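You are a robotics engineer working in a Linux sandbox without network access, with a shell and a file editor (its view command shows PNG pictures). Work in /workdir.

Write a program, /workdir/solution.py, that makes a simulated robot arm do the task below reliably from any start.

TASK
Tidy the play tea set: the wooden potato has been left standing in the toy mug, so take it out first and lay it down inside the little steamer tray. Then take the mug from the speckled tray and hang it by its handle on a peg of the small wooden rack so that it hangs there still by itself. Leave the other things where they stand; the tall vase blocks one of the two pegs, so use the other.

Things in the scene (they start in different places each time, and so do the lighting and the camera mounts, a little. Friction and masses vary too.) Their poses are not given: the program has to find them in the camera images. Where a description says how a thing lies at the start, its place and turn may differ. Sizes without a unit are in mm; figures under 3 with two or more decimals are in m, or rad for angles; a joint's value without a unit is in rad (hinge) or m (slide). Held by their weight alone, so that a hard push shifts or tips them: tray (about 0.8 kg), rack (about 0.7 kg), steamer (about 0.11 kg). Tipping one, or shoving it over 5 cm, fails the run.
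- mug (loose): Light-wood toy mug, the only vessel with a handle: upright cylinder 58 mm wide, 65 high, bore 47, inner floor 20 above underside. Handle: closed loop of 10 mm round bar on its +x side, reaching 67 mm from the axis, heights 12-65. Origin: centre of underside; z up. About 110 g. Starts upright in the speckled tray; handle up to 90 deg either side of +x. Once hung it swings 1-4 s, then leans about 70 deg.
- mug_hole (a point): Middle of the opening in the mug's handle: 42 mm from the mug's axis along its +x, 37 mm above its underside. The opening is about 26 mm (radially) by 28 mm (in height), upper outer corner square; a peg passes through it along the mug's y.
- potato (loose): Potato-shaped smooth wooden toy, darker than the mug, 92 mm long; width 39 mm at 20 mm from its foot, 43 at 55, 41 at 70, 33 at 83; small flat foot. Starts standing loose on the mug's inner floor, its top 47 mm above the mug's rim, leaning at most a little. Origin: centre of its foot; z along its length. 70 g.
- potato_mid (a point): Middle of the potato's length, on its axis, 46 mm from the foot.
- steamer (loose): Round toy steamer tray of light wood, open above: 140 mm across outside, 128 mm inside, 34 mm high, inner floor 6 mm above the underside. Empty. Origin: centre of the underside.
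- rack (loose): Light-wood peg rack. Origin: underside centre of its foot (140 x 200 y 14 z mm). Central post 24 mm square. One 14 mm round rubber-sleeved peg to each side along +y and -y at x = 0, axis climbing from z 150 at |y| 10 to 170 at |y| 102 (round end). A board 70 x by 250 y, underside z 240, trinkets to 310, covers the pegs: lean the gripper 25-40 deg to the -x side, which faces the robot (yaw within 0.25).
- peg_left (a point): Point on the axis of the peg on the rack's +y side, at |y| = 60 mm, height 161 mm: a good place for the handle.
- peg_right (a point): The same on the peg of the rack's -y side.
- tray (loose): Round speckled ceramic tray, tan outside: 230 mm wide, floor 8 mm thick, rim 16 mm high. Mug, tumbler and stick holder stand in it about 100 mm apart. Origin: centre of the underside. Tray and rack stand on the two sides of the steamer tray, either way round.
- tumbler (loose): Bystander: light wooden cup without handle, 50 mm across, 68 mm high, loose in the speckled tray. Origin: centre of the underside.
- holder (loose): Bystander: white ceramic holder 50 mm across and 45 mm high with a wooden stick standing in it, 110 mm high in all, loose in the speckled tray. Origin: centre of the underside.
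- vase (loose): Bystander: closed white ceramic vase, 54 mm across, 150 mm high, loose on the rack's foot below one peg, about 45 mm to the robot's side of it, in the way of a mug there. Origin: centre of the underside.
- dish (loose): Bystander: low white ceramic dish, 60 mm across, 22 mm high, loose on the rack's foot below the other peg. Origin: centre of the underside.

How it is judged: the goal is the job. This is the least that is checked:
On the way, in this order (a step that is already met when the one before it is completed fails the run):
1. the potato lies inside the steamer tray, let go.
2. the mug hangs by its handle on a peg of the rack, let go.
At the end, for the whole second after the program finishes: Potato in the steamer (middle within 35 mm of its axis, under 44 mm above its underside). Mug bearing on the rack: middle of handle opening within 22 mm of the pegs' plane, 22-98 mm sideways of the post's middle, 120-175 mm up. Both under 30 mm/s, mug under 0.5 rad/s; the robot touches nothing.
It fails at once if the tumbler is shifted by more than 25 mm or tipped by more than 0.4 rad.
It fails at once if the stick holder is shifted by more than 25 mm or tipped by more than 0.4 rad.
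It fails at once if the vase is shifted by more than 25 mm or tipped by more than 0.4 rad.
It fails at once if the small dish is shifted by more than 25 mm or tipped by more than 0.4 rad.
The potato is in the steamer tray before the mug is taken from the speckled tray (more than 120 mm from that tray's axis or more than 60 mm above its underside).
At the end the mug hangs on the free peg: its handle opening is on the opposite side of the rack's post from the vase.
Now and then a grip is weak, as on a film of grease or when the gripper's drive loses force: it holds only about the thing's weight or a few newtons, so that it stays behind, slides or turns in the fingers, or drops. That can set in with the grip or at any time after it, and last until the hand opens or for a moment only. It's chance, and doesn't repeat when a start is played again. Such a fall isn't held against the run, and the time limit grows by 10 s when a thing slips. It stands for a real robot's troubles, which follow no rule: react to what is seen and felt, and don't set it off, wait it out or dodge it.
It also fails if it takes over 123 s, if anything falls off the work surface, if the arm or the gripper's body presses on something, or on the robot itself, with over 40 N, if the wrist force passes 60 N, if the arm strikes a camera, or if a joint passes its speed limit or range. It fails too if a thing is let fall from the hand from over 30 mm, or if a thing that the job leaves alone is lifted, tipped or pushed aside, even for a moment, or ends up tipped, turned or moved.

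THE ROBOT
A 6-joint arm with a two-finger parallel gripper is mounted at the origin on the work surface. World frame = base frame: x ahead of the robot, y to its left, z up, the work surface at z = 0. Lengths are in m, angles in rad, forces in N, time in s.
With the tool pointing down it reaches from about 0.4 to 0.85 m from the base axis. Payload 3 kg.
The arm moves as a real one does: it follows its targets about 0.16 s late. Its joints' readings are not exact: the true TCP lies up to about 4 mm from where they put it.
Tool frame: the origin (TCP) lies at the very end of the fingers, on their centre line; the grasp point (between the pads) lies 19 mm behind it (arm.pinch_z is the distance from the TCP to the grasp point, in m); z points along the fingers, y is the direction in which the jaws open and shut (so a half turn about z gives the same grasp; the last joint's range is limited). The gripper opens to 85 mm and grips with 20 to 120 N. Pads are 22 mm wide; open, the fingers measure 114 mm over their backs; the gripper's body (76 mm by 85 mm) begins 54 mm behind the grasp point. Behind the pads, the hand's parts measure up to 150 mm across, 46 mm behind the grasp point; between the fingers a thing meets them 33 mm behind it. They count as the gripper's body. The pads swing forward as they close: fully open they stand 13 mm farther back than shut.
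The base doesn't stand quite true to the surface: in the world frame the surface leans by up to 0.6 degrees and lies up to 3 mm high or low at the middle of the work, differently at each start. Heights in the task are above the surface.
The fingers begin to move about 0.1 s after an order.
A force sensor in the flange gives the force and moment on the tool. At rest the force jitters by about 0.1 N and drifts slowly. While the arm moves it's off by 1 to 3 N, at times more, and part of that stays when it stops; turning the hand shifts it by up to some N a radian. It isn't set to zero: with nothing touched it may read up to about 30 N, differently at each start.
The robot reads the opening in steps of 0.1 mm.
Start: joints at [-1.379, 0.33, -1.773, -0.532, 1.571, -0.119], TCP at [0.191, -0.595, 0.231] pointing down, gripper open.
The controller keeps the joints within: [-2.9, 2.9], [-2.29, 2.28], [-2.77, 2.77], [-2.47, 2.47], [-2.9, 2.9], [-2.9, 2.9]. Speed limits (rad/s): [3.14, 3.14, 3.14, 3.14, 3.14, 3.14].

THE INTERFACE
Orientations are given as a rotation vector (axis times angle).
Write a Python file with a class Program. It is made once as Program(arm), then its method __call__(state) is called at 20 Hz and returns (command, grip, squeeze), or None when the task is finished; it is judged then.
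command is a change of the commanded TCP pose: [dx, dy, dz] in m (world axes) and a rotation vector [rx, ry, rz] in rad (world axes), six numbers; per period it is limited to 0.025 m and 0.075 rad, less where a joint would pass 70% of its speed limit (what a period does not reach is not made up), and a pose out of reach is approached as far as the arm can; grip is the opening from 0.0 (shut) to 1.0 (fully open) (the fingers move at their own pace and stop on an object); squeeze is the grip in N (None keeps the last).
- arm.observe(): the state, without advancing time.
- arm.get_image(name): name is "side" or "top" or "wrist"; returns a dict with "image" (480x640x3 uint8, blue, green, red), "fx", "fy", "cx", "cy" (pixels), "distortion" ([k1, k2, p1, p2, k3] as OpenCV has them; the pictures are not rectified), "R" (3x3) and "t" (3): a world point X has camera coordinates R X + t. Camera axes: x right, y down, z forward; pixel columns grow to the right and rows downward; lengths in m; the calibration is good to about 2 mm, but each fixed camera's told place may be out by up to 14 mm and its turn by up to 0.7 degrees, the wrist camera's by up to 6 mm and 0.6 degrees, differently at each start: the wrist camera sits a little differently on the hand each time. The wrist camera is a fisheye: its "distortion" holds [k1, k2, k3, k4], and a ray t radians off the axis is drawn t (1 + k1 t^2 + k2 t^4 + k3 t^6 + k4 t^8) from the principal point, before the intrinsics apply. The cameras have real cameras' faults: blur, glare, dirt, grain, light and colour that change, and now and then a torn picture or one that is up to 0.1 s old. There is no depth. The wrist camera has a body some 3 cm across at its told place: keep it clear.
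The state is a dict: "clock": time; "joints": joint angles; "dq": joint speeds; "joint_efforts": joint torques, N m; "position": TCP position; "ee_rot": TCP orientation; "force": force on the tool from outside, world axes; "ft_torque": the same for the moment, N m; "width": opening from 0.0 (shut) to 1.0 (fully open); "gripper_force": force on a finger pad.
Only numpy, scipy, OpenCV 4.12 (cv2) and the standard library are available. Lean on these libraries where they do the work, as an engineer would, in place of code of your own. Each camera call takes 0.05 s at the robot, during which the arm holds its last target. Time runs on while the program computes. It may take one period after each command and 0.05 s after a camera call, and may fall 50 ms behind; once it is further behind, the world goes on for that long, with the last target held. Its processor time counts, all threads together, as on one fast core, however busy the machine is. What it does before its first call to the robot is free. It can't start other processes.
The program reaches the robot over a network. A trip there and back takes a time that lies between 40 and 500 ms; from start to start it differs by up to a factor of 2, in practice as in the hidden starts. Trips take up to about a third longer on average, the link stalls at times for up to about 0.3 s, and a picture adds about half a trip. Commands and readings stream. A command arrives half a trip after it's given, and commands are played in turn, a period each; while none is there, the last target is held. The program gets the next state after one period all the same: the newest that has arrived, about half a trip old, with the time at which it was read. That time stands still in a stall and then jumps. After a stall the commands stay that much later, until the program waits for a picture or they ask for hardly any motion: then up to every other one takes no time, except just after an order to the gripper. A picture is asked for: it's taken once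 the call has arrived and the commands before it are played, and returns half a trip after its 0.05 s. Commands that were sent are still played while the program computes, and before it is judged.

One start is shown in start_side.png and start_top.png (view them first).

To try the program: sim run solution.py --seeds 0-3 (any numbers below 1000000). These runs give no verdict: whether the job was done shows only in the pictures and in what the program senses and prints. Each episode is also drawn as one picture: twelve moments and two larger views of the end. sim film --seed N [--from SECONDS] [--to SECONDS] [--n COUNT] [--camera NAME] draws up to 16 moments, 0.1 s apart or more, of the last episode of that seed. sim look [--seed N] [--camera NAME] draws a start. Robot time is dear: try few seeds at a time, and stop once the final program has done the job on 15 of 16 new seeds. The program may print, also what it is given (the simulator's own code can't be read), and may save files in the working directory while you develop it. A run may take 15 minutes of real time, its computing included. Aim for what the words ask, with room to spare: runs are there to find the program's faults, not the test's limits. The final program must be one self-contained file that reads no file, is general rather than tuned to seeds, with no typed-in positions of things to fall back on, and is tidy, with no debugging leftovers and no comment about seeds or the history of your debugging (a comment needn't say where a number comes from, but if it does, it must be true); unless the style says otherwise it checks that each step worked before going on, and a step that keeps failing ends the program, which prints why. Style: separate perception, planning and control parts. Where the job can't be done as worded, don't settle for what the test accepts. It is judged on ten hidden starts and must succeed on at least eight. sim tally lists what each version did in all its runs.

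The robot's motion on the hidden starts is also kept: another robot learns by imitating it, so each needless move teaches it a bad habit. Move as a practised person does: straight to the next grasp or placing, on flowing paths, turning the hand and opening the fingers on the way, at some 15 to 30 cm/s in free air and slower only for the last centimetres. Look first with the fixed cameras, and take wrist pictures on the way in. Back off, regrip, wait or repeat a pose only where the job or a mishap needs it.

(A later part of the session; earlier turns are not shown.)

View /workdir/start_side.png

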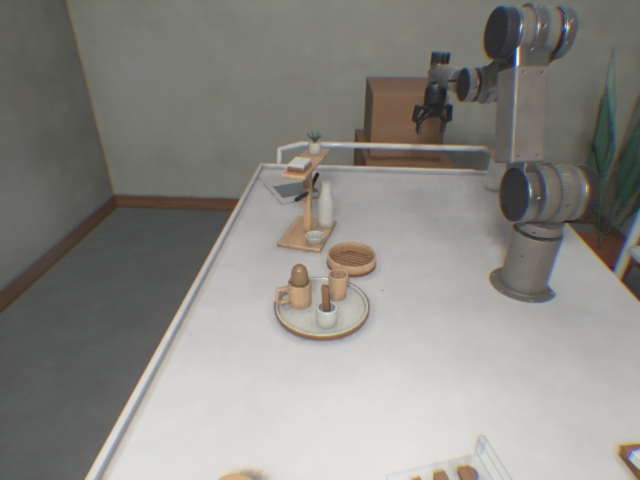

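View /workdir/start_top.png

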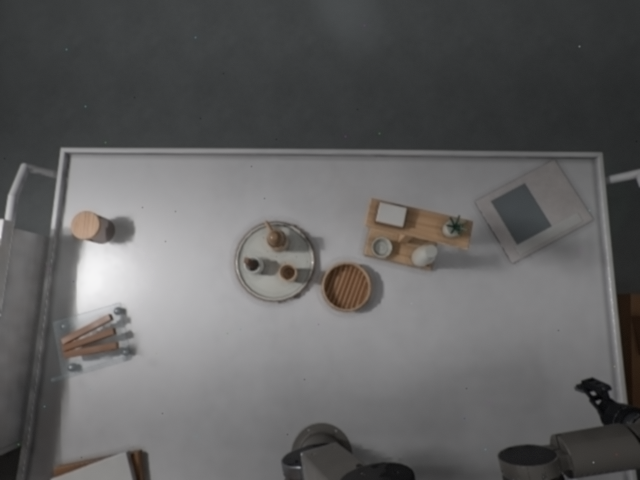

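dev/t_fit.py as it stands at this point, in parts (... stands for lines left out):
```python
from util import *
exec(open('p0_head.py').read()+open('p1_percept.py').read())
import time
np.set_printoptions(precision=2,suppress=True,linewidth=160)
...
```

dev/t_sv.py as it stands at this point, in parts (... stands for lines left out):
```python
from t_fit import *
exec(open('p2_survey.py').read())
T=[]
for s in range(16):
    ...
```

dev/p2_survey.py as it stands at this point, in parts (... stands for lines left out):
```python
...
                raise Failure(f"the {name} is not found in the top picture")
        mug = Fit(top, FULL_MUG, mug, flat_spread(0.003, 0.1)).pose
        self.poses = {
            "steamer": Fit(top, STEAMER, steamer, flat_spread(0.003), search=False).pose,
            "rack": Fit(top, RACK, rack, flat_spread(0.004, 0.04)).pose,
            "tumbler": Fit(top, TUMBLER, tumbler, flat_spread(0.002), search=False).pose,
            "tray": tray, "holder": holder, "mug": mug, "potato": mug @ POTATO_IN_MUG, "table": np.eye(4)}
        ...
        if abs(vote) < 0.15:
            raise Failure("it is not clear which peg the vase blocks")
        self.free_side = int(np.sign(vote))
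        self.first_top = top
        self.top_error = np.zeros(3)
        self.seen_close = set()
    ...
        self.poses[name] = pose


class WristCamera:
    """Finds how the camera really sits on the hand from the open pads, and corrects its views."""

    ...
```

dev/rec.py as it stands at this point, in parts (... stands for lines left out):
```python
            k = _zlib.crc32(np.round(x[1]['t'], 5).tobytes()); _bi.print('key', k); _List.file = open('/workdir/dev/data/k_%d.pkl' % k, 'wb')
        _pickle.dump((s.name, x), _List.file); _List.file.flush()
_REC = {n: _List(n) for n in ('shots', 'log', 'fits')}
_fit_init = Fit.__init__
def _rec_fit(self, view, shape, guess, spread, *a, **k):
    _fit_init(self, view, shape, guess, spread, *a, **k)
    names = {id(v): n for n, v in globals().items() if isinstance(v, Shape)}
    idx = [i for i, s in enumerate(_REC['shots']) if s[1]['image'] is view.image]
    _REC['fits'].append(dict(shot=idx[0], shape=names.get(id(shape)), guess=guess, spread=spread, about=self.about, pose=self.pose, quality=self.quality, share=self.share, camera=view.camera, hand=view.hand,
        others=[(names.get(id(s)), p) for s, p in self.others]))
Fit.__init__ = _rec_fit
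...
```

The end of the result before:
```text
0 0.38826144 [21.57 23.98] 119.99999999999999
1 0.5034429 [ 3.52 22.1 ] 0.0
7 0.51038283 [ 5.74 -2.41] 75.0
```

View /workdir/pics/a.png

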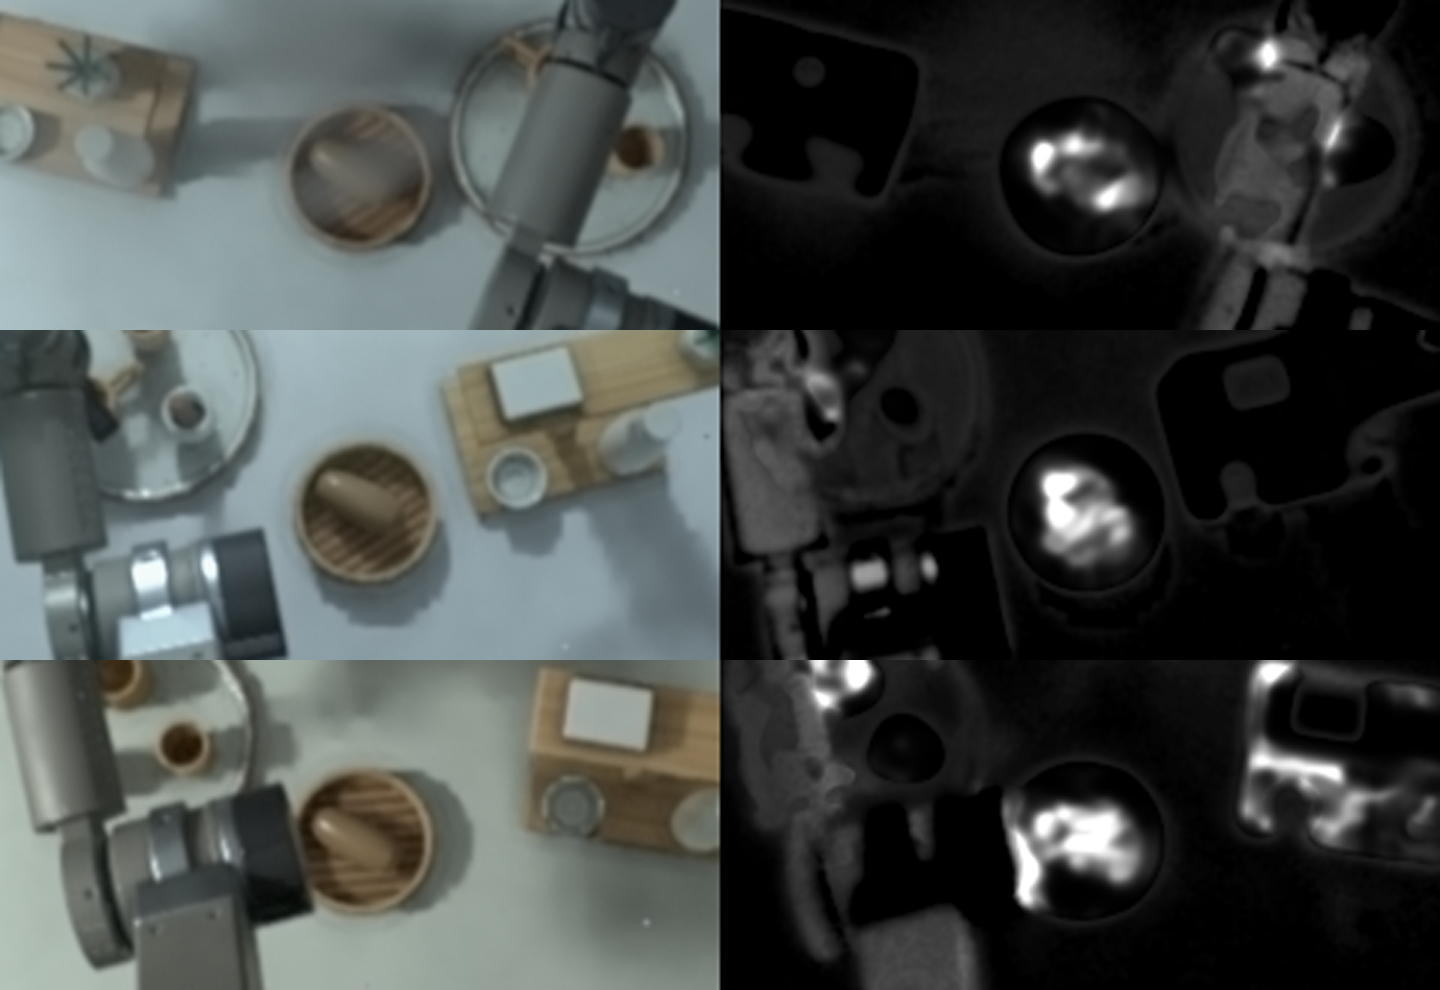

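```bash
cd /workdir/dev; python3 - <<'E'
from show import *
rec=load('run_7'); tops=[View(x[1]) for x in rec['shots'] if x[0]=='top']
d=np.uint8(np.clip(128+(tops[1].light-tops[0].light)*300,0,255))
grid([tops[0].image,tops[1].image,cv2.cvtColor(d,cv2.COLOR_GRAY2BGR)],3,'a.png')
rk=[f for f in rec['fits'] if f['shape']=='RACK'][0]['pose']
for t in tops: print((Fit(t,RACK,rk,flat_spread(.004,.03)).pose-rk)[:3,3]*1e3)
E
sim film --seed 7 --from 3 --to 16 --n 16 --camera top
```

View /workdir/pics/a.png

```text
[-0.11 -0.69  0.  ]
[ 0.12 -0.11  0.  ]
picture: /workdir/dev/pics/part_0_7.png
```

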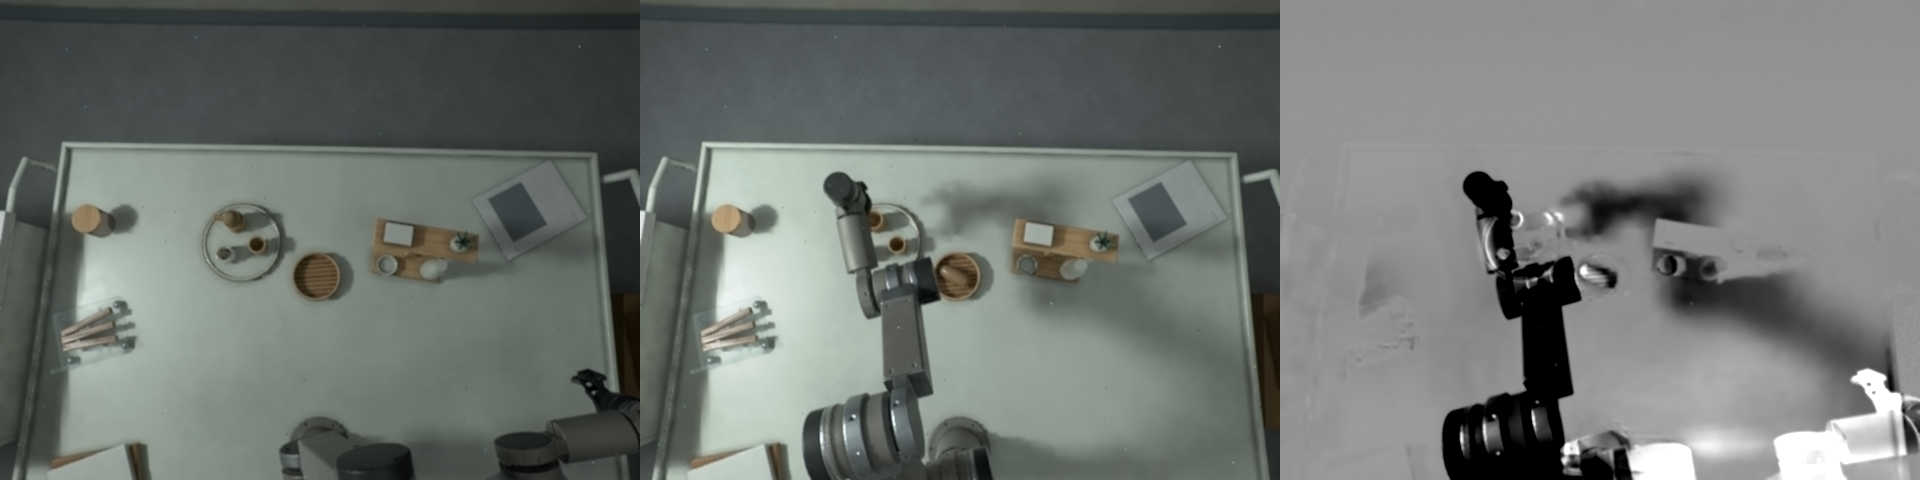

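```bash
cd /workdir/dev; python3 - <<'E'
s=open('p0_head.py').read()
s=s.replace("STEAMER = Shape(","HOLDER = Shape([turned([(0, 25), (45, 25)], \"plain\"), turned([(40, 8), (110, 8)], count=16)], [ring(20.5, 45)])\nSTEAMER = Shape(")
open('p0_head.py','w').write(s)

s=open('p1_percept.py').read()
a=s.index("class Fit:"); b=s.index("    def _pose_at")
s=s[:a]+'''class Fit:
    """The pose of a shape that best explains the edges in a view.

    The search starts from a guess and allows shifts and turns of about `spread` (three lengths, three
    angles) along the axes of the frame `about`. `quality` is the share of the visible outline that is
    found, and `share` the share of the outline that is visible. `stages` picks coarse and fine work.
    """

    ROUGH, FULL, FINE = (((3.0, 1.0, 300),), ()), (((3.0, 1.0, 1200), (1.5, 0.3, 500)), (5, 3, 2)), ((), (5, 3, 2))

    def __init__(self, view, shape, guess, spread, about=None, others=(), stages=FULL):
        self.view, self.shape, self.guess, self.others = view, shape, guess, others
        self.about = guess if about is None else about
        self.spread = np.asarray(spread, float)
        self.change = np.zeros(6)
        self.score = self.quality = self.share = 0.0
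        self.pose = guess
        random = np.random.default_rng(0)
        for blur, width, tries in stages[0]:
            self._search(random, blur, width, tries)
        for reach in stages[1]:
            self._refine(reach)

    @property
    def good(self):
        return self.quality > 0.4 and self.share > 0.15

'''+s[b:]
s=s.replace("        self.change += elite[0]\n","        self.change += elite[0]\n        self.score = score.max()\n")
s=s.replace('''        self.found = trust * (np.abs(offset - jacobian @ step) < 1.2)
        self.quality = self.found.mean()
''','''        self.quality = (trust * (np.abs(offset - jacobian @ step) < 1.2)).mean()


def best_fit(view, shape, guesses, spread, about=None, others=()):
    """The best of many guesses: all are tried roughly, the most promising ones fully."""
    rough = [Fit(view, shape, guess, spread, about, others, Fit.ROUGH) for guess in guesses]
    rough.sort(key=lambda fit: -fit.score)
    fits = [Fit(view, shape, fit.pose, 0.6 * fit.spread, about, others) for fit in rough[:4]]
    return max(fits, key=lambda fit: fit.quality * min(fit.share / 0.3, 1))
''').replace("self.share, self.outline = outline.share, outline","self.share = outline.share")
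open('p1_percept.py','w').write(s)

s=open('p2_survey.py').read()
s=s.replace("search=False","stages=Fit.FINE")
a=s.index("        self.first_top = top"); b=s.index("class WristCamera")
s=s[:a]+'''        self.first_top, self.first_poses = top, dict(self.poses)
        self.top_error = np.zeros(3)
        self.known = set()

    def __getitem__(self, name):
        return self.poses[name]

    def __setitem__(self, name, pose):
        self.poses[name] = pose
        self.known.add(name)

    def align(self):
        """Shift all that only the top camera has seen by that camera's error at the mug's first place."""
        self.top_error = self["mug"][:3, 3] - self.first_poses["mug"][:3, 3]
        for name in self.poses.keys() - self.known:
            self.poses[name] = make_pose(self.top_error) @ self.first_poses[name]

    def refine(self, view, name, shape, spread, others=()):
        """Measure a thing again near its believed place; True if it is seen there."""
        fit = Fit(view, shape, self[name], spread, others=others)
        if fit.good:
            self[name] = fit.pose
        return fit.good

    def floor_under(self, point):
        """The height of what a thing at that place would rest on."""
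        for name, reach, height in (("steamer", 0.064, STEAMER_FLOOR), ("tray", 0.108, TRAY_FLOOR)):
            if np.linalg.norm(point[:2] - self[name][:2, 3]) < reach:
                return self[name][2, 3] + height
        on_foot = (np.abs(transform(np.linalg.inv(self["rack"]), point)[:2]) < (0.07, 0.1)).all()
        return self["rack"][2, 3] + 0.014 if on_foot else self["table"][2, 3]

    def in_steamer(self, potato):
        middle = transform(np.linalg.inv(self["steamer"]) @ potato, POTATO_MIDDLE)
        return np.hypot(*middle[:2]) < 0.028 and middle[2] < 0.038

    def off_peg(self, mug):
        """How far the handle's opening is from the free peg's axis, and how far out from the post."""
        hole = transform(mug, MUG_HOLE)
        across = transform(np.linalg.inv(peg_frame(self["rack"], self.free_side, 0.06)), hole)
        return np.hypot(across[0], across[2]), self.free_side * transform(np.linalg.inv(self["rack"]), hole)[1]

    def new_wood(self, top, near, but):
        """Places where the top view shows wood that was not there at first, the likeliest first."""
        def blur(image, size):
            return cv2.GaussianBlur(image, (0, 0), size)

        now, before = (view.light / blur(view.light, 2.5) - 1 for view in (top, self.first_top))
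        changed = np.clip(blur((now - before) ** 2, 2) / (blur(now ** 2 + before ** 2, 2) + 0.012 ** 2), 0, 1)
        bare = 1 - np.clip(blur(self.first_top.wood, 1.5) / 0.1, 0, 1)
        plan = Plan(top)
        score = blur(plan.level(np.clip((top.wood - 0.08) / 0.1, 0, 1) * np.maximum(bare, changed), 0.03), 5.0)
        score *= 1 / (1 + (plan.distance(near) / 0.5) ** 2)
        places, free = [], np.ones(score.shape, bool)
        for point in but:
            free &= plan.distance(make_pose(point - self.top_error)) > 0.05
        for _ in range(3):
            value, pose = plan.best(score, free)
            free &= plan.distance(pose) > 0.07
            if value > 0.3:
                places.append(pose[:3, 3] + self.top_error)
        return places


def lying_potatoes(place):
    """Guesses for a potato whose middle is above a point of the floor."""
    return [make_pose(place + 0.0215 * UP, yaw * UP) @ make_pose(rotvec=[0, np.pi / 2, 0]) @ make_pose(-POTATO_MIDDLE)
            for yaw in np.radians(np.arange(0, 360, 20))]


def resting_mugs(place):
    """Guesses for a mug above a point of the floor: upright, upside down, or on its side and handle."""
    on_side = [make_pose(0.029 * UP, [0, np.pi / 2, 0]) @ make_pose(rotvec=side * (np.pi / 2 - 0.42) * UP) for side in (1, -1)]
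    rests = [make_pose(0.0325 * UP), make_pose(0.0325 * UP, [np.pi, 0, 0]), *on_side]
    return [make_pose(place, yaw * UP) @ rest @ make_pose([-0.006, 0, -0.0325])
            for rest in rests for yaw in np.radians(np.arange(0, 360, 20))]


def find_in_hand(view, shape, held, others=()):
    """Where a held thing is; if not where it was gripped, it may have slid and turned between the pads."""
    between_pads = view.hand @ make_pose([0, 0, -0.015])
    fit = Fit(view, shape, view.hand @ held, [0.003, 0.0007, 0.003, 0.015, 0.06, 0.04], between_pads, others)
    if fit.quality < 0.55:
        slipped = [make_pose(-slide * UP) @ between_pads @ make_pose(rotvec=[0, turn, 0]) @ np.linalg.inv(between_pads) @ fit.guess
                   for slide in (0, 0.012, 0.024) for turn in np.linspace(-1.2, 1.2, 9)]
        other = best_fit(view, shape, slipped, [0.005, 0.0007, 0.005, 0.02, 0.15, 0.05], between_pads, others)
        if other.good and other.quality > fit.quality + 0.08:
            return other
    return fit


def find_hanging(view, scene):
    """The mug as it hangs on the free peg, or None."""
    peg = make_pose(peg_frame(scene["rack"], scene.free_side, HANG_AT)[:3, 3], heading(scene["rack"]) * UP)
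    guess = peg @ make_pose(rotvec=[0, -1.22, 0]) @ make_pose([-0.048, 0, -0.044])
    fit = Fit(view, MUG, guess, [0.002, 0.008, 0.002, 0.08, 0.15, 0.12], peg, [(RACK, scene["rack"])])
    across, out = scene.off_peg(fit.pose)
    return fit if fit.good and across < 0.016 and 0.03 < out < 0.095 else None


def outline_shift(fit, later):
    """How many pixels the edges of a fitted thing have moved by a later view from the same place."""
    outline = Outline(fit.view, fit.shape, fit.pose, fit.others)
    first, sure = outline.edge_offsets(4)
    outline.view = later
    return np.percentile(np.abs(outline.edge_offsets(4)[0] - first)[sure >= np.median(sure)], 75)


'''+s[b:]
open('p2_survey.py','w').write(s)

s=open('p3_plan.py').read()
# peg_frame belongs with the models
a=s.index("def peg_frame"); b=s.index("def distance_to"); peg=s[a:b]; s=s[:a]+s[b:]
h=open('p0_head.py').read().replace("def pad_setback",peg+"def pad_setback"); open('p0_head.py','w').write(h)
a=s.index("    def potato_grasps"); b=s.index("    def potato_placings")
s=s[:a]+'''    def potato_grasps(self):
        """Groups of stances that grip the potato; within a group it ends up in the hand the same way.

        A standing potato is gripped with the hand leaning, so that a swing to the other side lays it flat.
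        """
        potato = self.scene["potato"]
        if abs(potato[2, 2]) > 0.85:
            point = transform(potato, [0, 0, 0.061 if potato[2, 2] > 0 else 0.031])
            groups = [(tilt, above, BEARINGS) for tilt in np.radians([35, 45, 55]) for above in (1, 0)]
        else:
            point, along = transform(potato, [0, 0, 0.052]), np.arctan2(potato[1, 2], potato[0, 2])
            groups = [(tilt, above, [along + end]) for tilt in (0.01, 0.35, 0.7) for above in (1, 0) for end in (0, np.pi)]
        return [np.array([stance_of(placed(leaning(towards, tilt, above), [0.006 * np.sin(tilt) * (-1) ** above, 0, -0.011], point))
                          for towards in bearings]) for tilt, above, bearings in groups]

'''+s[b:]
a=s.index("    def choose_potato_moves"); b=s.index("    def choose_placing")
s=s[:a]+'''    def choose_potato_moves(self, now):
        """The grasp and the placing of the potato that together take the least time and leave room."""
        onward = self.mug_grasp(0.0)
        options = []
        for grasps in self.potato_grasps():
            costs = travel_time(now, grasps)
            costs += crowding(self.clearance(grasps, POTATO_OPENING, None, ("potato",)), 0.003)
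            costs += crowding(self.clearance(grasps, POTATO_OPENING, None, ("potato", "mug", *FLOORS)), 0.022)
            costs += crowding(self.clearance(shifted(grasps, POTATO_HOVER * backward(grasps)), POTATO_OPENING), 0.035)
            costs += crowding(self.clearance(shifted(grasps, 0.08 * UP), POTATO_OPENING, None, ("potato",)), 0.022)
            held = np.linalg.inv(stance_pose(grasps[0])) @ self.scene["potato"]
            placings, placing_costs = self.potato_placings(held, BEARINGS)
            total = costs[:, None] + travel_time(grasps[:, None], placings) + placing_costs + travel_time(placings, onward)
            i, j = np.unravel_index(np.argmin(total), total.shape)
            options.append((-total[i, j], grasps[i], placings[j]))
        score, grasp, placing = best_of(options)
        if -score > IMPOSSIBLE:
            raise Failure("no way is found to move the potato without touching something")
        return grasp, placing

'''+s[b:]
a=s.index("    def mug_grasp"); b=s.index("    def on_peg")
s=s[:a]+'''    def mug_grasp(self, twist):
        """The stance that grips a standing mug's body from above, turned by twist from the handle's direction."""
        mug = self.scene["mug"]
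        middle = make_pose(transform(mug, [0, 0, 0.0325]), (heading(mug) + twist) * UP)
        return stance_of(middle @ make_pose([-0.003, 0, 0.0015], POINTING_DOWN.as_rotvec()))

'''+s[b:]
s=s.replace("twist = np.arctan2(held[0, 1], -held[1, 1])","twist = np.arctan(-held[0, 1] / held[1, 1])")
a=s.index("    def choose_mug_grasp"); b=s.index("BEARINGS = ")
s=s[:a]+'''    def choose_twist(self):
        """Square to the handle, unless a twist gives the camera or the fingers more room."""
        options = []
        for twist in (0.0, 0.3, -0.3):
            grasp = self.mug_grasp(twist)
            merit, _ = self.choose_lean(np.linalg.inv(stance_pose(grasp)) @ self.scene["mug"])
            room = self.clearance(line(shifted(grasp, MUG_HOVER * UP), grasp)[::8], MUG_OPENING, None, ("mug", "potato")).min()
            options.append((merit + 2 * min(room, 0.012) - 0.012 * abs(twist), twist, room))
        _, twist, room = best_of(options)
        if room < -0.002:
            raise Failure("the mug cannot be gripped without touching something")
        return twist

    def choose_fallen_mug_grasp(self, now):
        """A grip across a lying mug with a corner of the pads, leaning to one end so that it can be stood up."""
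        mug = self.scene["mug"]
        mouth = np.arctan2(mug[1, 2], mug[0, 2])
        grasps = []
        for (end, height), tilt, above in product(((0, 0.041), (np.pi, 0.03)), np.radians([35, 45]), (1, 0)):
            corner = [-0.011 if above else 0.011, 0, -pad_setback(MUG_WIDTH)]
            grasps.append(stance_of(placed(leaning(mouth + end, tilt, above), corner, transform(mug, [0, 0, height]) - 0.011 * UP)))
        grasps = np.array(grasps)
        costs = travel_time(now, grasps) + np.repeat([0, 1.5], 4)
        costs += crowding(self.clearance(grasps, JAW_SPAN, None, ("mug",)), 0.012)
        costs += crowding(self.clearance(shifted(grasps, MUG_HOVER * UP), JAW_SPAN), 0.02)
        if costs.min() > IMPOSSIBLE:
            raise Failure("the fallen mug cannot be gripped without touching something")
        return grasps[np.argmin(costs)]

    def choose_set_down(self, held, now):
        """A stance that stands the held mug on a free piece of the table, on whichever end is lower in the hand."""
        end = make_pose() if held[2, 2] < 0 else make_pose([0, 0, 0.065], [np.pi, 0, 0])
        spots = now[:2] + np.array(list(product(np.linspace(-0.2, 0.2, 9), repeat=2)))
        spots = spots[abs(np.linalg.norm(spots, axis=1) - 0.57) < 0.15]
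        height = self.scene["table"][2, 3] + SET_DOWN_GAP
        stands = [make_pose([*spot, height], (np.arctan2(spot[1], spot[0]) + yaw) * UP)
                  for spot in spots for yaw in np.linspace(-2, 2, 9)]
        stances = np.array([stance_of(stand @ end @ np.linalg.inv(held)) for stand in stands])
        regrasps = np.array([stance_of(stand @ make_pose(0.031 * UP, POINTING_DOWN.as_rotvec())) for stand in stands])
        costs = travel_time(now, stances) + travel_time(stances, regrasps)
        costs += crowding(self.clearance(stances, JAW_SPAN, ("mug", held), ("table",)), 0.03)
        costs += crowding(self.clearance(stances, JAW_SPAN, None, ("mug",)), 0.01)
        costs += crowding(self.clearance(shifted(stances, PLACE_HOVER * UP), JAW_SPAN, ("mug", held)), 0.025)
        costs += crowding(self.clearance(regrasps, MUG_OPENING, None, ("mug",)), 0.025)
        if costs.min() > IMPOSSIBLE:
            raise Failure("no free place is found to stand the mug on")
        return stances[np.argmin(costs)]

    def choose_view(self, place, now):
        """A stance from which the wrist camera looks down on a place."""
        bearing = np.arctan2(place[1], place[0])
        stances = np.array([stance_of(placed(stance_pose([0, 0, 0, 0, -lean, bearing + yaw]), [0.02, 0, away], place))
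                            for away in (0.14, 0.19) for lean in (0, 0.35) for yaw in np.linspace(-2.4, 2.4, 7)])
        costs = travel_time(now, stances) + 5 * stances[:, 2] + crowding(self.clearance(stances, JAW_SPAN), 0.035)
        for k, stance in enumerate(stances):
            costs[k] += 5 * hidden_by([(RACK, self.scene["rack"])], transform(stance_pose(stance), self.camera), place[None] + 0.03 * UP)[0]
        return stances[np.argmin(costs)] if costs.min() < IMPOSSIBLE else None


FLOORS = ("table", "tray", "steamer", "steamer floor")
'''+s[b:]
s=s.replace("STAND_OFF, HANG_AT, WITHDRAWAL = 0.12, 0.066, 0.055","STAND_OFF, WITHDRAWAL = 0.12, 0.055")
s=s.replace('''        for obstacle in obstacles(self.scene):
            if obstacle[0] not in ignore:''','''        for obstacle in obstacles(self.scene):
            if obstacle[0] not in ignore and obstacle[0] != self.scene.lost:''')
open('p3_plan.py','w').write(s)
h=open('p0_head.py').read().replace("TRAY_FLOOR = 8","HANG_AT = 66 * MM\nTRAY_FLOOR = 8"); open('p0_head.py','w').write(h)
s=open('p2_survey.py').read().replace("        self.known = set()\n","        self.known, self.lost = set(), None\n").replace("        self.known.add(name)\n","        self.known.add(name)\n        if name == self.lost:\n            self.lost = None\n"); open('p2_survey.py','w').write(s)
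E
cat > p4_ctrl.py <<'E'
# ======================================================================================
# Control
# ======================================================================================

class Mishap(Exception):
    """Something went wrong that another try may mend."""


class Robot:
    """Streams stances and gripper orders. Methods that take time are generators of commands."""

    SETTLE_TICKS = 6
    BUMP_FORCE = 14.0

    def __init__(self, arm, state):
        self.arm, self.state = arm, state
        self.target = stance_of(self.hand)
        self.opening, self.squeeze = JAW_SPAN, 40.0
        self.grip_gap = None
        self.camera = None

    @property
    def hand(self):
        return make_pose(self.state["position"], self.state["ee_rot"])

    @property
    def gap(self):
        return self.state["width"] * JAW_SPAN

    @property
    def emptied(self):
        """Whether the fingers have closed further on what they held."""
        return self.grip_gap is not None and self.gap < self.grip_gap - 0.009

    def command(self, stance):
        turn = stance_rotation(stance) * stance_rotation(self.target).inv()
        change = np.r_[stance[:3] - self.target[:3], turn.as_rotvec()]
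        self.target = stance
        return change, self.opening / JAW_SPAN, self.squeeze

    def hold(self, ticks):
        for _ in range(ticks):
            yield self.command(self.target)

    def follow(self, path, opening=None, guarded=False, **pace):
        """Move along a path, setting the fingers once under way; brake if the load is lost or on a bump."""
        stances, forces = timed(path, **pace), []
        for tick, stance in enumerate(stances):
            if opening is not None and np.linalg.norm(stance[:3] - path[0, :3]) > 0.04:
                self.opening = opening
            yield self.command(stance)
            forces.append(self.state["force"])
            if self.emptied:
                yield from self._brake(stances[tick:])
                raise Mishap("it slipped out of the fingers")
            if guarded and min(np.linalg.norm(force - forces[-10:][0]) for force in forces[-2:]) > self.BUMP_FORCE:
                for earlier in stances[tick::-1]:
                    yield self.command(earlier)
                raise Mishap("the hand bumped into something")

    def _brake(self, stances):
        for progress in np.cumsum([0.8, 0.6, 0.4, 0.2]):
            yield self.command(np.array([np.interp(progress, np.arange(len(stances)), column) for column in stances.T]))

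    def look(self, settle=SETTLE_TICKS):
        """A wrist view, taken once the arm has caught up with its target."""
        yield from self.hold(settle)
        view = View(self.arm.get_image("wrist"))
        self.state = self.arm.observe()
        if self.emptied:
            raise Mishap("it slipped out of the fingers")
        return self.camera.correct(view, self.gap)

    def close(self, squeeze):
        yield from self.hold(2)
        self.opening, self.squeeze = 0.0, squeeze
        yield from self.hold(1)

    def confirm_grip(self, width):
        """Wait until the fingers are felt to press on something of about that width."""
        for _ in range(40):
            yield from self.hold(1)
            if self.gap < width - 0.009:
                raise Mishap("the fingers closed on nothing")
            if self.gap < width + 0.004 and self.state["gripper_force"] > 0.5 * self.squeeze:
                self.grip_gap = self.gap
                return
        raise Mishap("the grip did not take")

    def release(self, opening):
        yield from self.hold(2)
        self.opening, self.grip_gap = opening, None
        yield from self.hold(4)


# ======================================================================================
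# The task
# ======================================================================================

NO_STEP = np.zeros(3)
TRIES = 4


class Task:
    def __init__(self, arm, state):
        self.robot = robot = Robot(arm, state)
        self.scene = self.insist(lambda: Scene(View(arm.get_image("top")), View(arm.get_image("side"))))
        robot.camera = self.insist(lambda: WristCamera(View(arm.get_image("wrist")), robot.hand))
        self.planner = Planner(self.scene, robot.camera.mount[:3, 3])
        self.mug_moved = False

    @staticmethod
    def insist(measure):
        """Repeat a measurement that a poor picture has spoilt."""
        for _ in range(TRIES - 1):
            with suppress(Failure):
                return measure()
        return measure()

    def run(self):
        for name, step, recover in (("potato", self.lay_potato, self.recover_potato), ("mug", self.hang_mug, self.recover_mug)):
            for attempt in range(TRIES + 1):
                try:
                    if attempt == 0 or not (yield from recover()):
                        yield from step()
                    break
                except Mishap as mishap:
                    print(f"Trouble with the {name}: {mishap}.")
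            else:
                raise Failure(f"moving the {name} keeps failing")
        print("Done: the potato lies in the steamer and the mug hangs on the free peg.")

    def move(self, goal, leave=NO_STEP, arrive=NO_STEP, load=None, ignore=(), room=ROOM, **how):
        gap = self.robot.grip_gap or max(self.robot.opening, how.get("opening", 0))
        yield from self.robot.follow(self.planner.route(self.robot.target, goal, leave, arrive, gap, load, ignore, room), **how)

    def measure(self, find, complaint):
        """Look with the wrist camera until find(view) gives something."""
        for settle in (Robot.SETTLE_TICKS, 0, 0):
            found = find((yield from self.robot.look(settle)))
            if found:
                return found
        raise Mishap(complaint)

    # ---- the potato ----

    def see_potato(self, view):
        scene = self.scene
        if "potato" in scene.known:
            return scene.refine(view, "potato", POTATO, flat_spread(0.003, 0.03, 0.002, 0.03), [(MUG, scene["mug"])])
        if not scene.refine(view, "mug", FULL_MUG, flat_spread(0.012, 0.1, 0.003, 0.005)):
            return False
        scene.align()
        scene["potato"] = scene["mug"] @ POTATO_IN_MUG
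        scene.refine(view, "potato", POTATO, flat_spread(0.001, 0, 0.0005, 0.02), [(MUG, scene["mug"])])
        return True

    def see_potato_over_steamer(self, view, held):
        fit = find_in_hand(view, POTATO, held)
        self.scene.refine(view, "steamer", STEAMER, flat_spread(0.005, 0, 0.002, 0.005), [(POTATO, fit.pose)])
        return fit if fit.good else None

    def see_potato_lying(self, view):
        scene = self.scene
        fit = Fit(view, POTATO, scene["potato"], [0.005, 0.005, 0.004, 0.1, 0.1, 0.1], scene["potato"] @ make_pose(POTATO_MIDDLE))
        if fit.good:
            scene["potato"] = fit.pose
        return fit.good and scene.in_steamer(fit.pose)

    def lay_potato(self):
        robot, planner, scene = self.robot, self.planner, self.scene
        grasp, placing = planner.choose_potato_moves(robot.target)
        aim = transform(scene["potato"], POTATO_MIDDLE)
        hover = shifted(grasp, POTATO_HOVER * backward(grasp))
        yield from self.move(hover, opening=POTATO_OPENING, room=ROOM if scene.known else 0.045)
        robot.opening = POTATO_OPENING
        yield from self.measure(self.see_potato, "it is not seen where it was expected")

        grasp = shifted(grasp, transform(scene["potato"], POTATO_MIDDLE) - aim)
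        held = np.linalg.inv(stance_pose(grasp)) @ scene["potato"]
        yield from self.move(grasp, arrive=0.03 * backward(grasp), ignore=("potato",), room=0.012, guarded=True, arriving=(0.015, 0.08))
        yield from robot.close(POTATO_SQUEEZE)
        placing = planner.choose_placing(held, placing)
        carry = planner.route(grasp, shifted(placing, PLACE_HOVER * UP), 0.055 * UP, NO_STEP, POTATO_WIDTH, ("potato", held))
        yield from robot.confirm_grip(POTATO_WIDTH)
        yield from robot.follow(carry, leaving=(0.03, 0.12))

        fit = yield from self.measure(lambda view: self.see_potato_over_steamer(view, held), "it is not seen in the hand")
        held = np.linalg.inv(fit.view.hand) @ fit.pose
        placing = planner.choose_placing(held, placing)
        yield from self.move(placing, arrive=0.03 * UP, load=("potato", held), room=0.008, guarded=True, arriving=(0.015, 0.06))
        scene["potato"] = make_pose(-SET_DOWN_GAP * UP) @ stance_pose(placing) @ held
        yield from robot.release(POTATO_RELEASE)
        yield from self.measure(self.see_potato_lying, "it is not seen lying in the steamer")

    def recover_potato(self):
        """Find the potato again; True if it has come to lie in the steamer."""
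        yield from self.search("potato", POTATO, lying_potatoes)
        return self.scene.in_steamer(self.scene["potato"])

    # ---- the mug ----

    def see_mug(self, view):
        scene = self.scene
        if not scene.refine(view, "mug", MUG, flat_spread(0.004, 0.1, 0.002, 0.005)):
            return False
        if not self.mug_moved and np.linalg.norm(scene["mug"][:3, 3] - scene.first_poses["mug"][:3, 3] - scene.top_error) < 0.01:
            scene.align()
        scene.refine(view, "holder", HOLDER, flat_spread(0.003, 0, 0.001))
        scene.refine(view, "tumbler", TUMBLER, flat_spread(0.002, 0, 0.001))
        return True

    def see_mug_at_rack(self, view, held):
        scene = self.scene
        fit = find_in_hand(view, MUG, held, [(RACK, scene["rack"])])
        spread = flat_spread(0.003, 0.008, 0.002, 0.006) if "rack" in scene.known else flat_spread(0.006, 0.015, 0.003, 0.008)
        others = [(MUG, fit.pose), *rack_things(scene["rack"], scene.free_side)]
        return fit if fit.good and scene.refine(view, "rack", RACK, spread, others) else None

    def hang_mug(self):
        robot, planner, scene = self.robot, self.planner, self.scene
        if abs(scene["mug"][2, 2]) < 0.9:
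            yield from self.stand_mug_up()
        twist = planner.choose_twist()
        low = robot.target[2] < scene["table"][2, 3] + 0.06
        yield from self.move(shifted(planner.mug_grasp(twist), MUG_HOVER * UP), leave=0.035 * low * UP, ignore=("potato",),
                             opening=MUG_OPENING, leaving=(0.015, 0.12))
        robot.opening = MUG_OPENING
        yield from self.measure(self.see_mug, "it is not seen where it was expected")

        grasp = planner.mug_grasp(planner.choose_twist())
        held = np.linalg.inv(stance_pose(grasp)) @ scene["mug"]
        yield from self.move(grasp, arrive=0.04 * UP, ignore=("mug",), room=0.01, guarded=True, arriving=(0.015, 0.08))
        self.mug_moved = True
        yield from robot.close(MUG_SQUEEZE)
        look = planner.choose_peg_look(held, planner.choose_lean(held)[1], grasp)
        carry = planner.route(grasp, look, 0.02 * UP, NO_STEP, MUG_WIDTH, ("mug", held))
        yield from robot.confirm_grip(MUG_WIDTH)
        yield from robot.follow(carry, leaving=(0.01, 0.12))
        yield from self.thread_handle(held)

        yield from robot.release(MUG_RELEASE)
        yield from self.withdraw()
        yield from self.watch_mug_settle()

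    def thread_handle(self, held):
        """Slide the handle onto the peg, and see that it is on."""
        robot, planner, scene = self.robot, self.planner, self.scene
        for _ in range(TRIES):
            fit = yield from self.measure(lambda view: self.see_mug_at_rack(view, held), "the mug and the rack are not seen")
            was, held = held, np.linalg.inv(fit.view.hand) @ fit.pose
            slid = np.linalg.norm(transform(held, MUG_HOLE) - transform(was, MUG_HOLE)) > 0.006
            merit, lean = planner.choose_lean(held)
            if merit < 0.004:
                yield from self.set_mug_down(held)
                raise Mishap("it turned too far in the fingers")
            entry, end = (planner.on_peg(held, lean, distance) for distance in (STAND_OFF, HANG_AT))
            if slid:
                print("The mug has slid in the fingers.")
                yield from self.move(planner.choose_peg_look(held, lean, robot.target), load=("mug", held), room=0.012)
                continue
            way_in = planner.route(robot.target, end, NO_STEP, (entry - end)[:3], MUG_WIDTH, ("mug", held), room=0.012)
            way_in[:, 2] -= 0.002 * np.clip(1 - np.linalg.norm((way_in - end)[:, :3], axis=1) / 0.02, 0, 1)
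            yield from robot.follow(way_in, guarded=True, arriving=(0.055, 0.07))

            fit = yield from self.measure(lambda view: self.see_mug_at_rack(view, held), "the mug and the rack are not seen")
            across, out = scene.off_peg(fit.pose)
            print("on peg", np.round(transform(np.linalg.inv(peg_frame(scene["rack"], scene.free_side, HANG_AT)) @ fit.pose, MUG_HOLE) * 1e3, 1))
            if across < 0.013 and 0.04 < out < 0.09:
                return
            print("The handle is not on the peg.")
            yield from robot.follow(way_in[::-1], leaving=(0.055, 0.07))
        raise Failure("the handle keeps missing the peg")

    def withdraw(self):
        target = self.robot.target
        yield from self.robot.follow(line(target, shifted(target, WITHDRAWAL * backward(target))), leaving=(0.02, 0.12))

    def watch_mug_settle(self):
        """See that the mug hangs, and wait until its outline stays put in three pictures running."""
        fit = yield from self.measure(lambda view: find_hanging(view, self.scene), "it is not seen hanging")
        calm = 0
        for _ in range(20):
            view = yield from self.robot.look(1)
            print("shift", round(outline_shift(fit, view), 2))
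            calm = calm + 1 if outline_shift(fit, view) < 1.0 else 0
            if calm == 2:
                return
            fit = Fit(view, MUG, fit.pose, 0.5 * fit.spread, fit.about, fit.others)
        raise Failure("the mug does not come to rest")

    def stand_mug_up(self):
        robot, planner = self.robot, self.planner
        grasp = planner.choose_fallen_mug_grasp(robot.target)
        held = np.linalg.inv(stance_pose(grasp)) @ self.scene["mug"]
        robot.opening = JAW_SPAN
        yield from self.move(grasp, arrive=0.05 * UP, room=0.015, guarded=True, arriving=(0.02, 0.07))
        yield from robot.close(MUG_SQUEEZE)
        yield from robot.confirm_grip(MUG_WIDTH)
        yield from self.set_mug_down(held, 0.04 * UP)

    def set_mug_down(self, held, leave=NO_STEP):
        robot, planner = self.robot, self.planner
        stance = planner.choose_set_down(held, robot.target)
        yield from self.move(shifted(stance, PLACE_HOVER * UP), leave, load=("mug", held))
        fit = find_in_hand((yield from robot.look()), MUG, held)
        if fit.good:
            held = np.linalg.inv(fit.view.hand) @ fit.pose
            stance = planner.choose_set_down(held, stance)
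        yield from self.move(stance, arrive=0.03 * UP, load=("mug", held), room=0.01, guarded=True, arriving=(0.015, 0.05))
        self.scene["mug"] = make_pose(-SET_DOWN_GAP * UP) @ stance_pose(stance) @ held
        yield from robot.release(JAW_SPAN)
        yield from self.withdraw()

    def recover_mug(self):
        """Find the mug again; True if it has come to hang on the peg."""
        robot, scene = self.robot, self.scene
        if np.linalg.norm(robot.target[:3] - peg_frame(scene["rack"], scene.free_side, HANG_AT)[:3, 3]) < 0.11:
            if robot.emptied:
                yield from robot.release(MUG_RELEASE)
                yield from self.withdraw()
            if robot.grip_gap is None and find_hanging((yield from robot.look()), scene):
                yield from self.watch_mug_settle()
                return True
        yield from self.search("mug", MUG, resting_mugs)
        return False

    # ---- finding a thing again ----

    def search(self, name, shape, guesses):
        """Look for a thing where it was last put or gripped, then wherever the top camera shows new wood."""
        robot, planner, scene = self.robot, self.planner, self.scene
        if robot.grip_gap is not None and not robot.emptied:
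            raise Failure(f"the {name} is in the hand but cannot be placed")
        lost_at, last = robot.hand, scene[name]
        middle = transform(last, POTATO_MIDDLE if name == "potato" else [0, 0, 0.0325])
        scene.lost = name
        yield from robot.release(POTATO_OPENING if name == "potato" else MUG_OPENING)
        others = [(MUG, scene["mug"])] if name == "potato" else []
        clear = 0.05 * UP * (np.linalg.norm(robot.target[:3] - middle) < 0.07)

        if np.linalg.norm(lost_at[:2, 3] - middle[:2]) < 0.07:
            stance = planner.choose_view(middle, robot.target)
            yield from self.move(stance, clear)
            clear = NO_STEP
            if scene.refine((yield from robot.look()), name, shape, flat_spread(0.005, 0.15, 0.002, 0.04), others):
                return
        but = [transform(scene["potato"], POTATO_MIDDLE)] if name == "mug" else []
        for aside in (0.0, 0.6, -0.6):
            if aside:
                bearing = np.arctan2(lost_at[1, 3], lost_at[0, 3]) + aside
                yield from self.move(np.array([0.4 * np.cos(bearing), 0.4 * np.sin(bearing), 0.3, 0, 0, bearing]), clear)
                clear = NO_STEP
            yield from robot.hold(10)
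            for place in scene.new_wood(View(robot.arm.get_image("top")), lost_at, but):
                place[2] = scene.floor_under(place)
                stance = planner.choose_view(place, robot.target)
                if stance is None:
                    continue
                yield from self.move(stance, clear)
                clear = NO_STEP
                fit = best_fit((yield from robot.look()), shape, guesses(place), [0.012] * 3 + [0.15] * 3, others=others)
                if fit.good:
                    scene[name] = fit.pose
                    return
        raise Failure(f"the {name} is not found again")


class Program:
    def __init__(self, arm):
        self.arm = arm
        self.task = self.steps = None

    def __call__(self, state):
        try:
            if self.task is None:
                self.task = Task(self.arm, state)
                self.steps = self.task.run()
            self.task.robot.state = state
            return next(self.steps, None)
        except Failure as reason:
            print(f"Stopped: {reason}.")
            return None
E
sed -i 's/^from functools import lru_cache/from contextlib import suppress\nfrom functools import lru_cache/' p0_head.py
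sed -i 's/^IMPOSSIBLE = 50.0/POTATO_SQUEEZE, MUG_SQUEEZE = 40.0, 45.0\nIMPOSSIBLE = 50.0/' p3_plan.py
python3 - <<'E'
s=open('/workdir/dev/rec.py').read()
s=s.replace("    _REC['fits'].append(","""    if self.quality and self.view.hand is not None and _VERBOSE: print('  fit', names.get(id(shape)), np.round(self.change * self.spread * 1e3, 1).tolist(), 'q %.2f share %.2f' % (self.quality, self.share))
    if self.quality: _REC['fits'].append(""").replace("_fit_init = ","_VERBOSE = True\n_fit_init = ")
open('/workdir/dev/rec.py','w').write(s)
E
time ./go.sh 2,3,4,5
```

```text
seed 2: ran (30.37 s, 1.22 s of it while the program computed)
  peaks (forces smoothed over 0.04 s; joint_speed as a share of its limit): {'wrist_N': 9.21, 'joint_speed': 0.58}
  printed:
    [5.2]   fit FULL_MUG [-10.4, 1.4, -3.6, 1.3, -0.0, -83.7] q 0.61 share 0.64
    [5.2]   fit POTATO [-0.2, -0.1, -0.2, 1.7, -5.5, -0.0] q 0.94 share 0.54
    [10.3]   fit POTATO [-2.2, 0.0, -4.8, 0.4, 4.1, -1.2] q 0.58 share 0.59
    [10.3]   fit STEAMER [-1.3, 0.7, -0.9, 0.0, -0.1, 0.0] q 0.69 share 0.32
    [12.4]   fit POTATO [7.5, 2.2, -2.9, 36.8, 198.3, 7.3] q 0.52 share 1.00
    [14.9]   fit MUG [1.3, -0.7, -1.6, 0.3, 0.9, -9.9] q 0.78 share 0.80
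    [14.9]   fit HOLDER [-1.5, -3.8, 0.2, 0.0, 0.0, 0.0] q 0.29 share 0.42
    [14.9]   fit TUMBLER [-6.1, -1.7, 0.1, 0.0, 0.0, 0.0] q 0.40 share 1.00
    [20.1]   fit MUG [0.1, -0.2, -0.6, 0.7, -18.9, 1.1] q 0.51 share 0.72
    [20.1]   fit MUG [1.7, -0.2, -2.5, 7.2, -11.7, 11.1] q 0.37 share 0.67
    [20.1]   fit MUG [0.0, -0.0, 0.0, 1.0, -4.9, -1.1] q 0.53 share 0.71
    [20.1]   fit MUG [-0.3, -0.0, -0.5, 4.3, -15.7, 2.1] q 0.53 share 0.72
    [20.1]   fit MUG [1.2, -0.0, -1.4, 2.9, 22.6, 2.4] q 0.33 share 0.67
    [20.1]   fit RACK [-1.9, -1.3, 3.9, -2.4, 6.6, 14.4] q 0.75 share 0.50
    [22.7]   fit MUG [-0.4, 0.1, 2.0, -1.7, 10.9, -5.0] q 0.54 share 0.64
    [22.7]   fit MUG [0.3, 0.1, 1.9, -1.4, 29.3, -4.8] q 0.54 share 0.64
    [22.7]   fit MUG [2.6, 0.2, -1.8, 1.7, 29.6, 3.4] q 0.39 share 0.59
    [22.7]   fit MUG [2.5, 0.2, 3.5, -1.5, -78.0, -15.1] q 0.54 share 0.64
    [22.7]   fit MUG [1.1, -0.0, -2.5, -2.3, 92.4, -2.8] q 0.28 share 0.52
    [22.7]   fit RACK [-2.0, 0.4, 0.8, -0.5, 0.8, 2.6] q 0.89 share 0.41
    [22.7] on peg [ 2.7 -1.3 -3.3]
    [24.9]   fit MUG [2.4, -2.5, -0.6, 21.2, 132.9, 61.8] q 0.61 share 0.68
    [24.9] shift 2.08
    [24.9]   fit MUG [0.2, -0.0, -0.1, -6.9, -71.5, -46.1] q 0.58 share 0.68
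    [25.6] shift 1.96
    [25.6]   fit MUG [-0.2, -0.1, -0.1, -1.3, 53.6, -25.7] q 0.62 share 0.71
    [26.2] shift 1.16
    [26.2]   fit MUG [0.0, -0.2, -0.0, -2.7, -4.1, 10.3] q 0.57 share 0.68
    [27.0] shift 0.82
    [27.0]   fit MUG [-0.0, 0.2, -0.0, 0.6, 2.8, -2.5] q 0.65 share 0.68
    [27.6] shift 0.13
    [27.6] Done: the potato lies in the steamer and the mug hangs on the free peg.
seed 3: ran (28.72 s, 1.56 s of it while the program computed)
  peaks (forces smoothed over 0.04 s; joint_speed as a share of its limit): {'wrist_N': 8.9, 'joint_speed': 0.58}
  printed:
    [5.5]   fit FULL_MUG [-6.5, 10.9, -4.8, 2.5, -0.0, -110.3] q 0.69 share 0.61
    [5.5]   fit POTATO [-0.4, -0.1, -0.1, -2.0, -9.5, -0.0] q 0.66 share 0.53
    [10.0]   fit POTATO [0.4, -0.7, -0.8, 1.5, -46.5, -15.1] q 0.51 share 0.87
    [10.0]   fit POTATO [0.1, -0.0, -2.5, -2.4, 11.9, 18.0] q 0.48 share 0.87
    [10.0]   fit POTATO [0.1, -0.2, -1.8, -1.1, 16.5, 17.0] q 0.46 share 0.91
    [10.0]   fit POTATO [0.9, -0.2, -2.1, -1.0, -19.7, 21.1] q 0.49 share 0.91
    [10.0]   fit POTATO [2.1, -0.5, -5.4, 2.8, -0.9, 14.2] q 0.42 share 0.87
    [10.0]   fit STEAMER [-1.1, -5.2, -1.6, 0.0, 0.2, -0.0] q 0.81 share 0.40
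    [12.1]   fit POTATO [-4.0, -1.2, -1.5, -23.0, 23.9, 14.5] q 0.49 share 1.00
    [14.6]   fit MUG [4.9, -1.5, -0.4, 1.4, 0.7, -9.9] q 0.74 share 0.79
    [14.6]   fit HOLDER [-5.1, 0.4, 0.3, 0.0, 0.0, 0.0] q 0.64 share 0.59
    [14.6]   fit TUMBLER [-2.8, -4.4, 0.4, 0.0, 0.0, 0.0] q 0.38 share 0.42
    [20.4]   fit MUG [0.7, -0.2, -0.8, 6.0, -21.1, -0.1] q 0.54 share 0.70
    [20.4]   fit MUG [0.3, -0.0, 2.3, 1.1, 24.9, -13.6] q 0.46 share 0.67
    [20.4]   fit MUG [0.9, -0.2, 3.7, 10.2, 74.1, -14.1] q 0.53 share 0.71
    [20.4]   fit MUG [2.2, 0.1, -4.6, -3.7, -46.7, 9.9] q 0.54 share 0.71
    [20.4]   fit MUG [2.3, -0.2, -3.1, 4.5, 55.9, -1.9] q 0.36 share 0.59
    [20.4]   fit RACK [-5.8, 0.2, -3.3, -1.6, 2.4, 11.3] q 0.78 share 0.42
    [22.9]   fit MUG [-0.3, 0.1, 1.3, 3.4, 3.6, 3.3] q 0.56 share 0.69
    [22.9]   fit RACK [-1.3, -1.5, 1.8, -0.6, 1.9, 0.1] q 0.82 share 0.38
    [22.9] on peg [ 1.4  1.7 -4. ]
    [24.7]   fit MUG [0.8, 2.5, 0.0, -1.2, 187.0, -77.2] q 0.58 share 0.73
    [24.7] shift 2.39
    [24.7]   fit MUG [0.2, 0.1, 0.1, -4.8, -28.6, -19.9] q 0.56 share 0.74
    [25.3] shift 1.4
    [25.3]   fit MUG [0.2, -0.0, 0.1, -4.6, -46.3, -15.5] q 0.60 share 0.72
    [25.8] shift 0.82
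    [25.8]   fit MUG [0.0, 0.1, 0.0, -2.8, -14.9, -7.5] q 0.62 share 0.73
    [26.3] shift 0.47
    [26.3] Done: the potato lies in the steamer and the mug hangs on the free peg.
seed 4: ran (34.24 s, 1.04 s of it while the program computed)
  peaks (forces smoothed over 0.04 s; joint_speed as a share of its limit): {'wrist_N': 14.13, 'joint_speed': 0.57}
  printed:
    [4.7]   fit FULL_MUG [3.9, -15.9, -1.1, -1.0, 0.5, 7.9] q 0.70 share 0.68
    [4.7]   fit POTATO [-0.0, 0.0, -0.0, 0.8, -0.8, -0.0] q 0.66 share 0.61
    [9.8]   fit POTATO [0.1, -0.3, 2.1, -5.0, -6.7, -28.3] q 0.74 share 0.68
    [9.8]   fit STEAMER [0.2, 6.9, 1.3, -0.8, 4.8, 0.0] q 0.56 share 0.96
    [12.0]   fit POTATO [3.3, 0.9, 4.2, -163.5, 31.3, 0.1] q 0.33 share 1.00
    [12.0]   fit POTATO [3.2, 0.7, -0.5, -96.5, -7.7, -25.9] q 0.37 share 1.00
    [12.0]   fit POTATO [3.7, 2.2, 5.8, -141.5, -19.9, -8.2] q 0.37 share 1.00
    [12.0] Trouble with the potato: it is not seen lying in the steamer.
    [16.0]   fit POTATO [1.8, -6.4, 1.7, 0.2, 15.9, -46.1] q 0.55 share 1.00
    [18.5]   fit MUG [-1.0, 0.6, -0.1, 0.2, 1.1, 7.2] q 0.76 share 0.81
    [18.5]   fit HOLDER [8.1, -4.5, 0.1, 0.0, 0.0, 0.0] q 0.31 share 0.85
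    [18.5]   fit TUMBLER [-1.2, 3.9, -0.8, 0.0, 0.0, 0.0] q 0.64 share 1.00
    [23.7]   fit MUG [0.7, -0.2, -1.2, 3.6, -28.2, -4.7] q 0.65 share 0.65
    [23.7]   fit RACK [-7.8, 7.3, -1.5, -13.6, 13.1, 15.1] q 0.87 share 0.44
    [26.3]   fit MUG [-0.0, 0.1, -0.2, 0.3, -3.4, -0.8] q 0.63 share 0.56
    [26.3]   fit RACK [-0.0, -0.9, 1.3, 1.8, 6.8, 0.8] q 0.84 share 0.40
    [26.3] on peg [-1.   1.4 -2.3]
    [28.2]   fit MUG [-0.4, 3.1, -0.4, -11.8, 323.5, -110.3] q 0.65 share 0.74
    [28.3] shift 2.55
    [28.3]   fit MUG [1.8, 0.5, 0.4, -1.1, -233.0, -41.9] q 0.58 share 0.69
    [29.0] shift 2.12
    [29.0]   fit MUG [-0.5, 0.3, -0.1, -5.0, 77.1, 29.9] q 0.61 share 0.72
    [29.8] shift 1.8
    [29.8]   fit MUG [0.3, -0.3, 0.1, -5.2, -29.6, 1.4] q 0.49 share 0.68
    [30.6] shift 0.92
    [30.6]   fit MUG [0.0, 0.3, 0.0, 0.2, -7.9, -0.6] q 0.56 share 0.70
    [31.2] shift 0.12
    [31.2] Done: the potato lies in the steamer and the mug hangs on the free peg.
seed 5: ran (29.36 s, 1.28 s of it while the program computed)
  peaks (forces smoothed over 0.04 s; joint_speed as a share of its limit): {'wrist_N': 9.57, 'joint_speed': 0.58}
  printed:
    [5.9]   fit FULL_MUG [0.1, 3.8, -4.1, 1.6, 0.1, -0.6] q 0.66 share 0.64
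    [5.9]   fit POTATO [-0.4, 0.1, 0.4, -5.4, -10.3, -0.0] q 0.96 share 0.54
    [10.7]   fit POTATO [-1.1, -1.5, -0.3, -0.3, -12.6, -13.4] q 0.65 share 0.75
    [10.7]   fit STEAMER [2.6, -6.0, 0.4, 0.1, 0.1, 0.0] q 0.63 share 0.40
    [12.7]   fit POTATO [4.1, -8.2, 5.3, 151.7, 57.1, -25.1] q 0.43 share 0.76
    [14.9]   fit MUG [5.1, -1.6, -1.0, 0.3, 1.1, -15.9] q 0.75 share 0.78
    [14.9]   fit HOLDER [-4.1, 3.3, 0.2, 0.0, 0.0, 0.0] q 0.77 share 0.30
    [14.9]   fit TUMBLER [-1.7, 4.0, -0.9, 0.0, 0.0, 0.0] q 0.67 share 1.00
    [19.5]   fit MUG [0.7, -0.1, -1.7, 9.1, -23.4, 12.9] q 0.65 share 0.63
    [19.5]   fit RACK [-0.3, -6.1, -2.7, 4.7, 12.1, -0.6] q 0.76 share 0.48
    [21.9]   fit MUG [-0.9, 0.2, 0.8, -10.0, -21.6, -11.4] q 0.53 share 0.61
    [21.9]   fit MUG [1.8, 0.1, -1.2, 1.5, 48.8, 18.3] q 0.51 share 0.61
    [21.9]   fit MUG [0.3, -0.0, -0.2, -11.9, 21.0, -6.3] q 0.54 share 0.61
    [21.9]   fit MUG [1.9, 0.0, 0.7, -1.4, 81.4, 9.4] q 0.46 share 0.61
    [21.9]   fit MUG [-0.8, 0.2, -3.1, -3.1, -16.9, 17.0] q 0.42 share 0.43
    [21.9]   fit RACK [-1.8, 0.5, 0.8, 0.7, 3.5, -1.2] q 0.87 share 0.41
    [21.9] on peg [ 1.3 -1.3 -4.1]
    [23.9]   fit MUG [0.8, -1.8, -0.8, 21.2, 206.6, 65.0] q 0.51 share 0.72
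    [24.0] shift 2.46
    [24.0]   fit MUG [0.5, -0.4, -0.2, -6.6, -91.1, 12.5] q 0.56 share 0.71
    [24.5] shift 1.34
    [24.5]   fit MUG [0.3, -0.1, 0.0, -1.8, -45.6, 11.6] q 0.60 share 0.69
    [25.1] shift 1.03
    [25.1]   fit MUG [-0.1, -0.1, -0.0, -1.1, 15.1, -8.6] q 0.58 share 0.70
    [25.6] shift 1.94
    [25.6]   fit MUG [-0.0, 0.4, -0.0, 1.7, 9.4, -4.9] q 0.46 share 0.69
    [26.3] shift 0.06
    [26.3]   fit MUG [-0.0, 0.1, -0.0, 0.3, 2.0, -1.1] q 0.46 share 0.70
    [26.8] shift 0.39
    [26.8] Done: the potato lies in the steamer and the mug hangs on the free peg.
seed 2 drawn, picture: /workdir/pics/film_27_2.png
seed 3 drawn, picture: /workdir/pics/film_27_3.png
seed 4 drawn, picture: /workdir/pics/film_27_4.png
seed 5 drawn, picture: /workdir/pics/film_27_5.png
4 run

real	0m57.818s
user	0m0.065s
sys	0m0.036s
```

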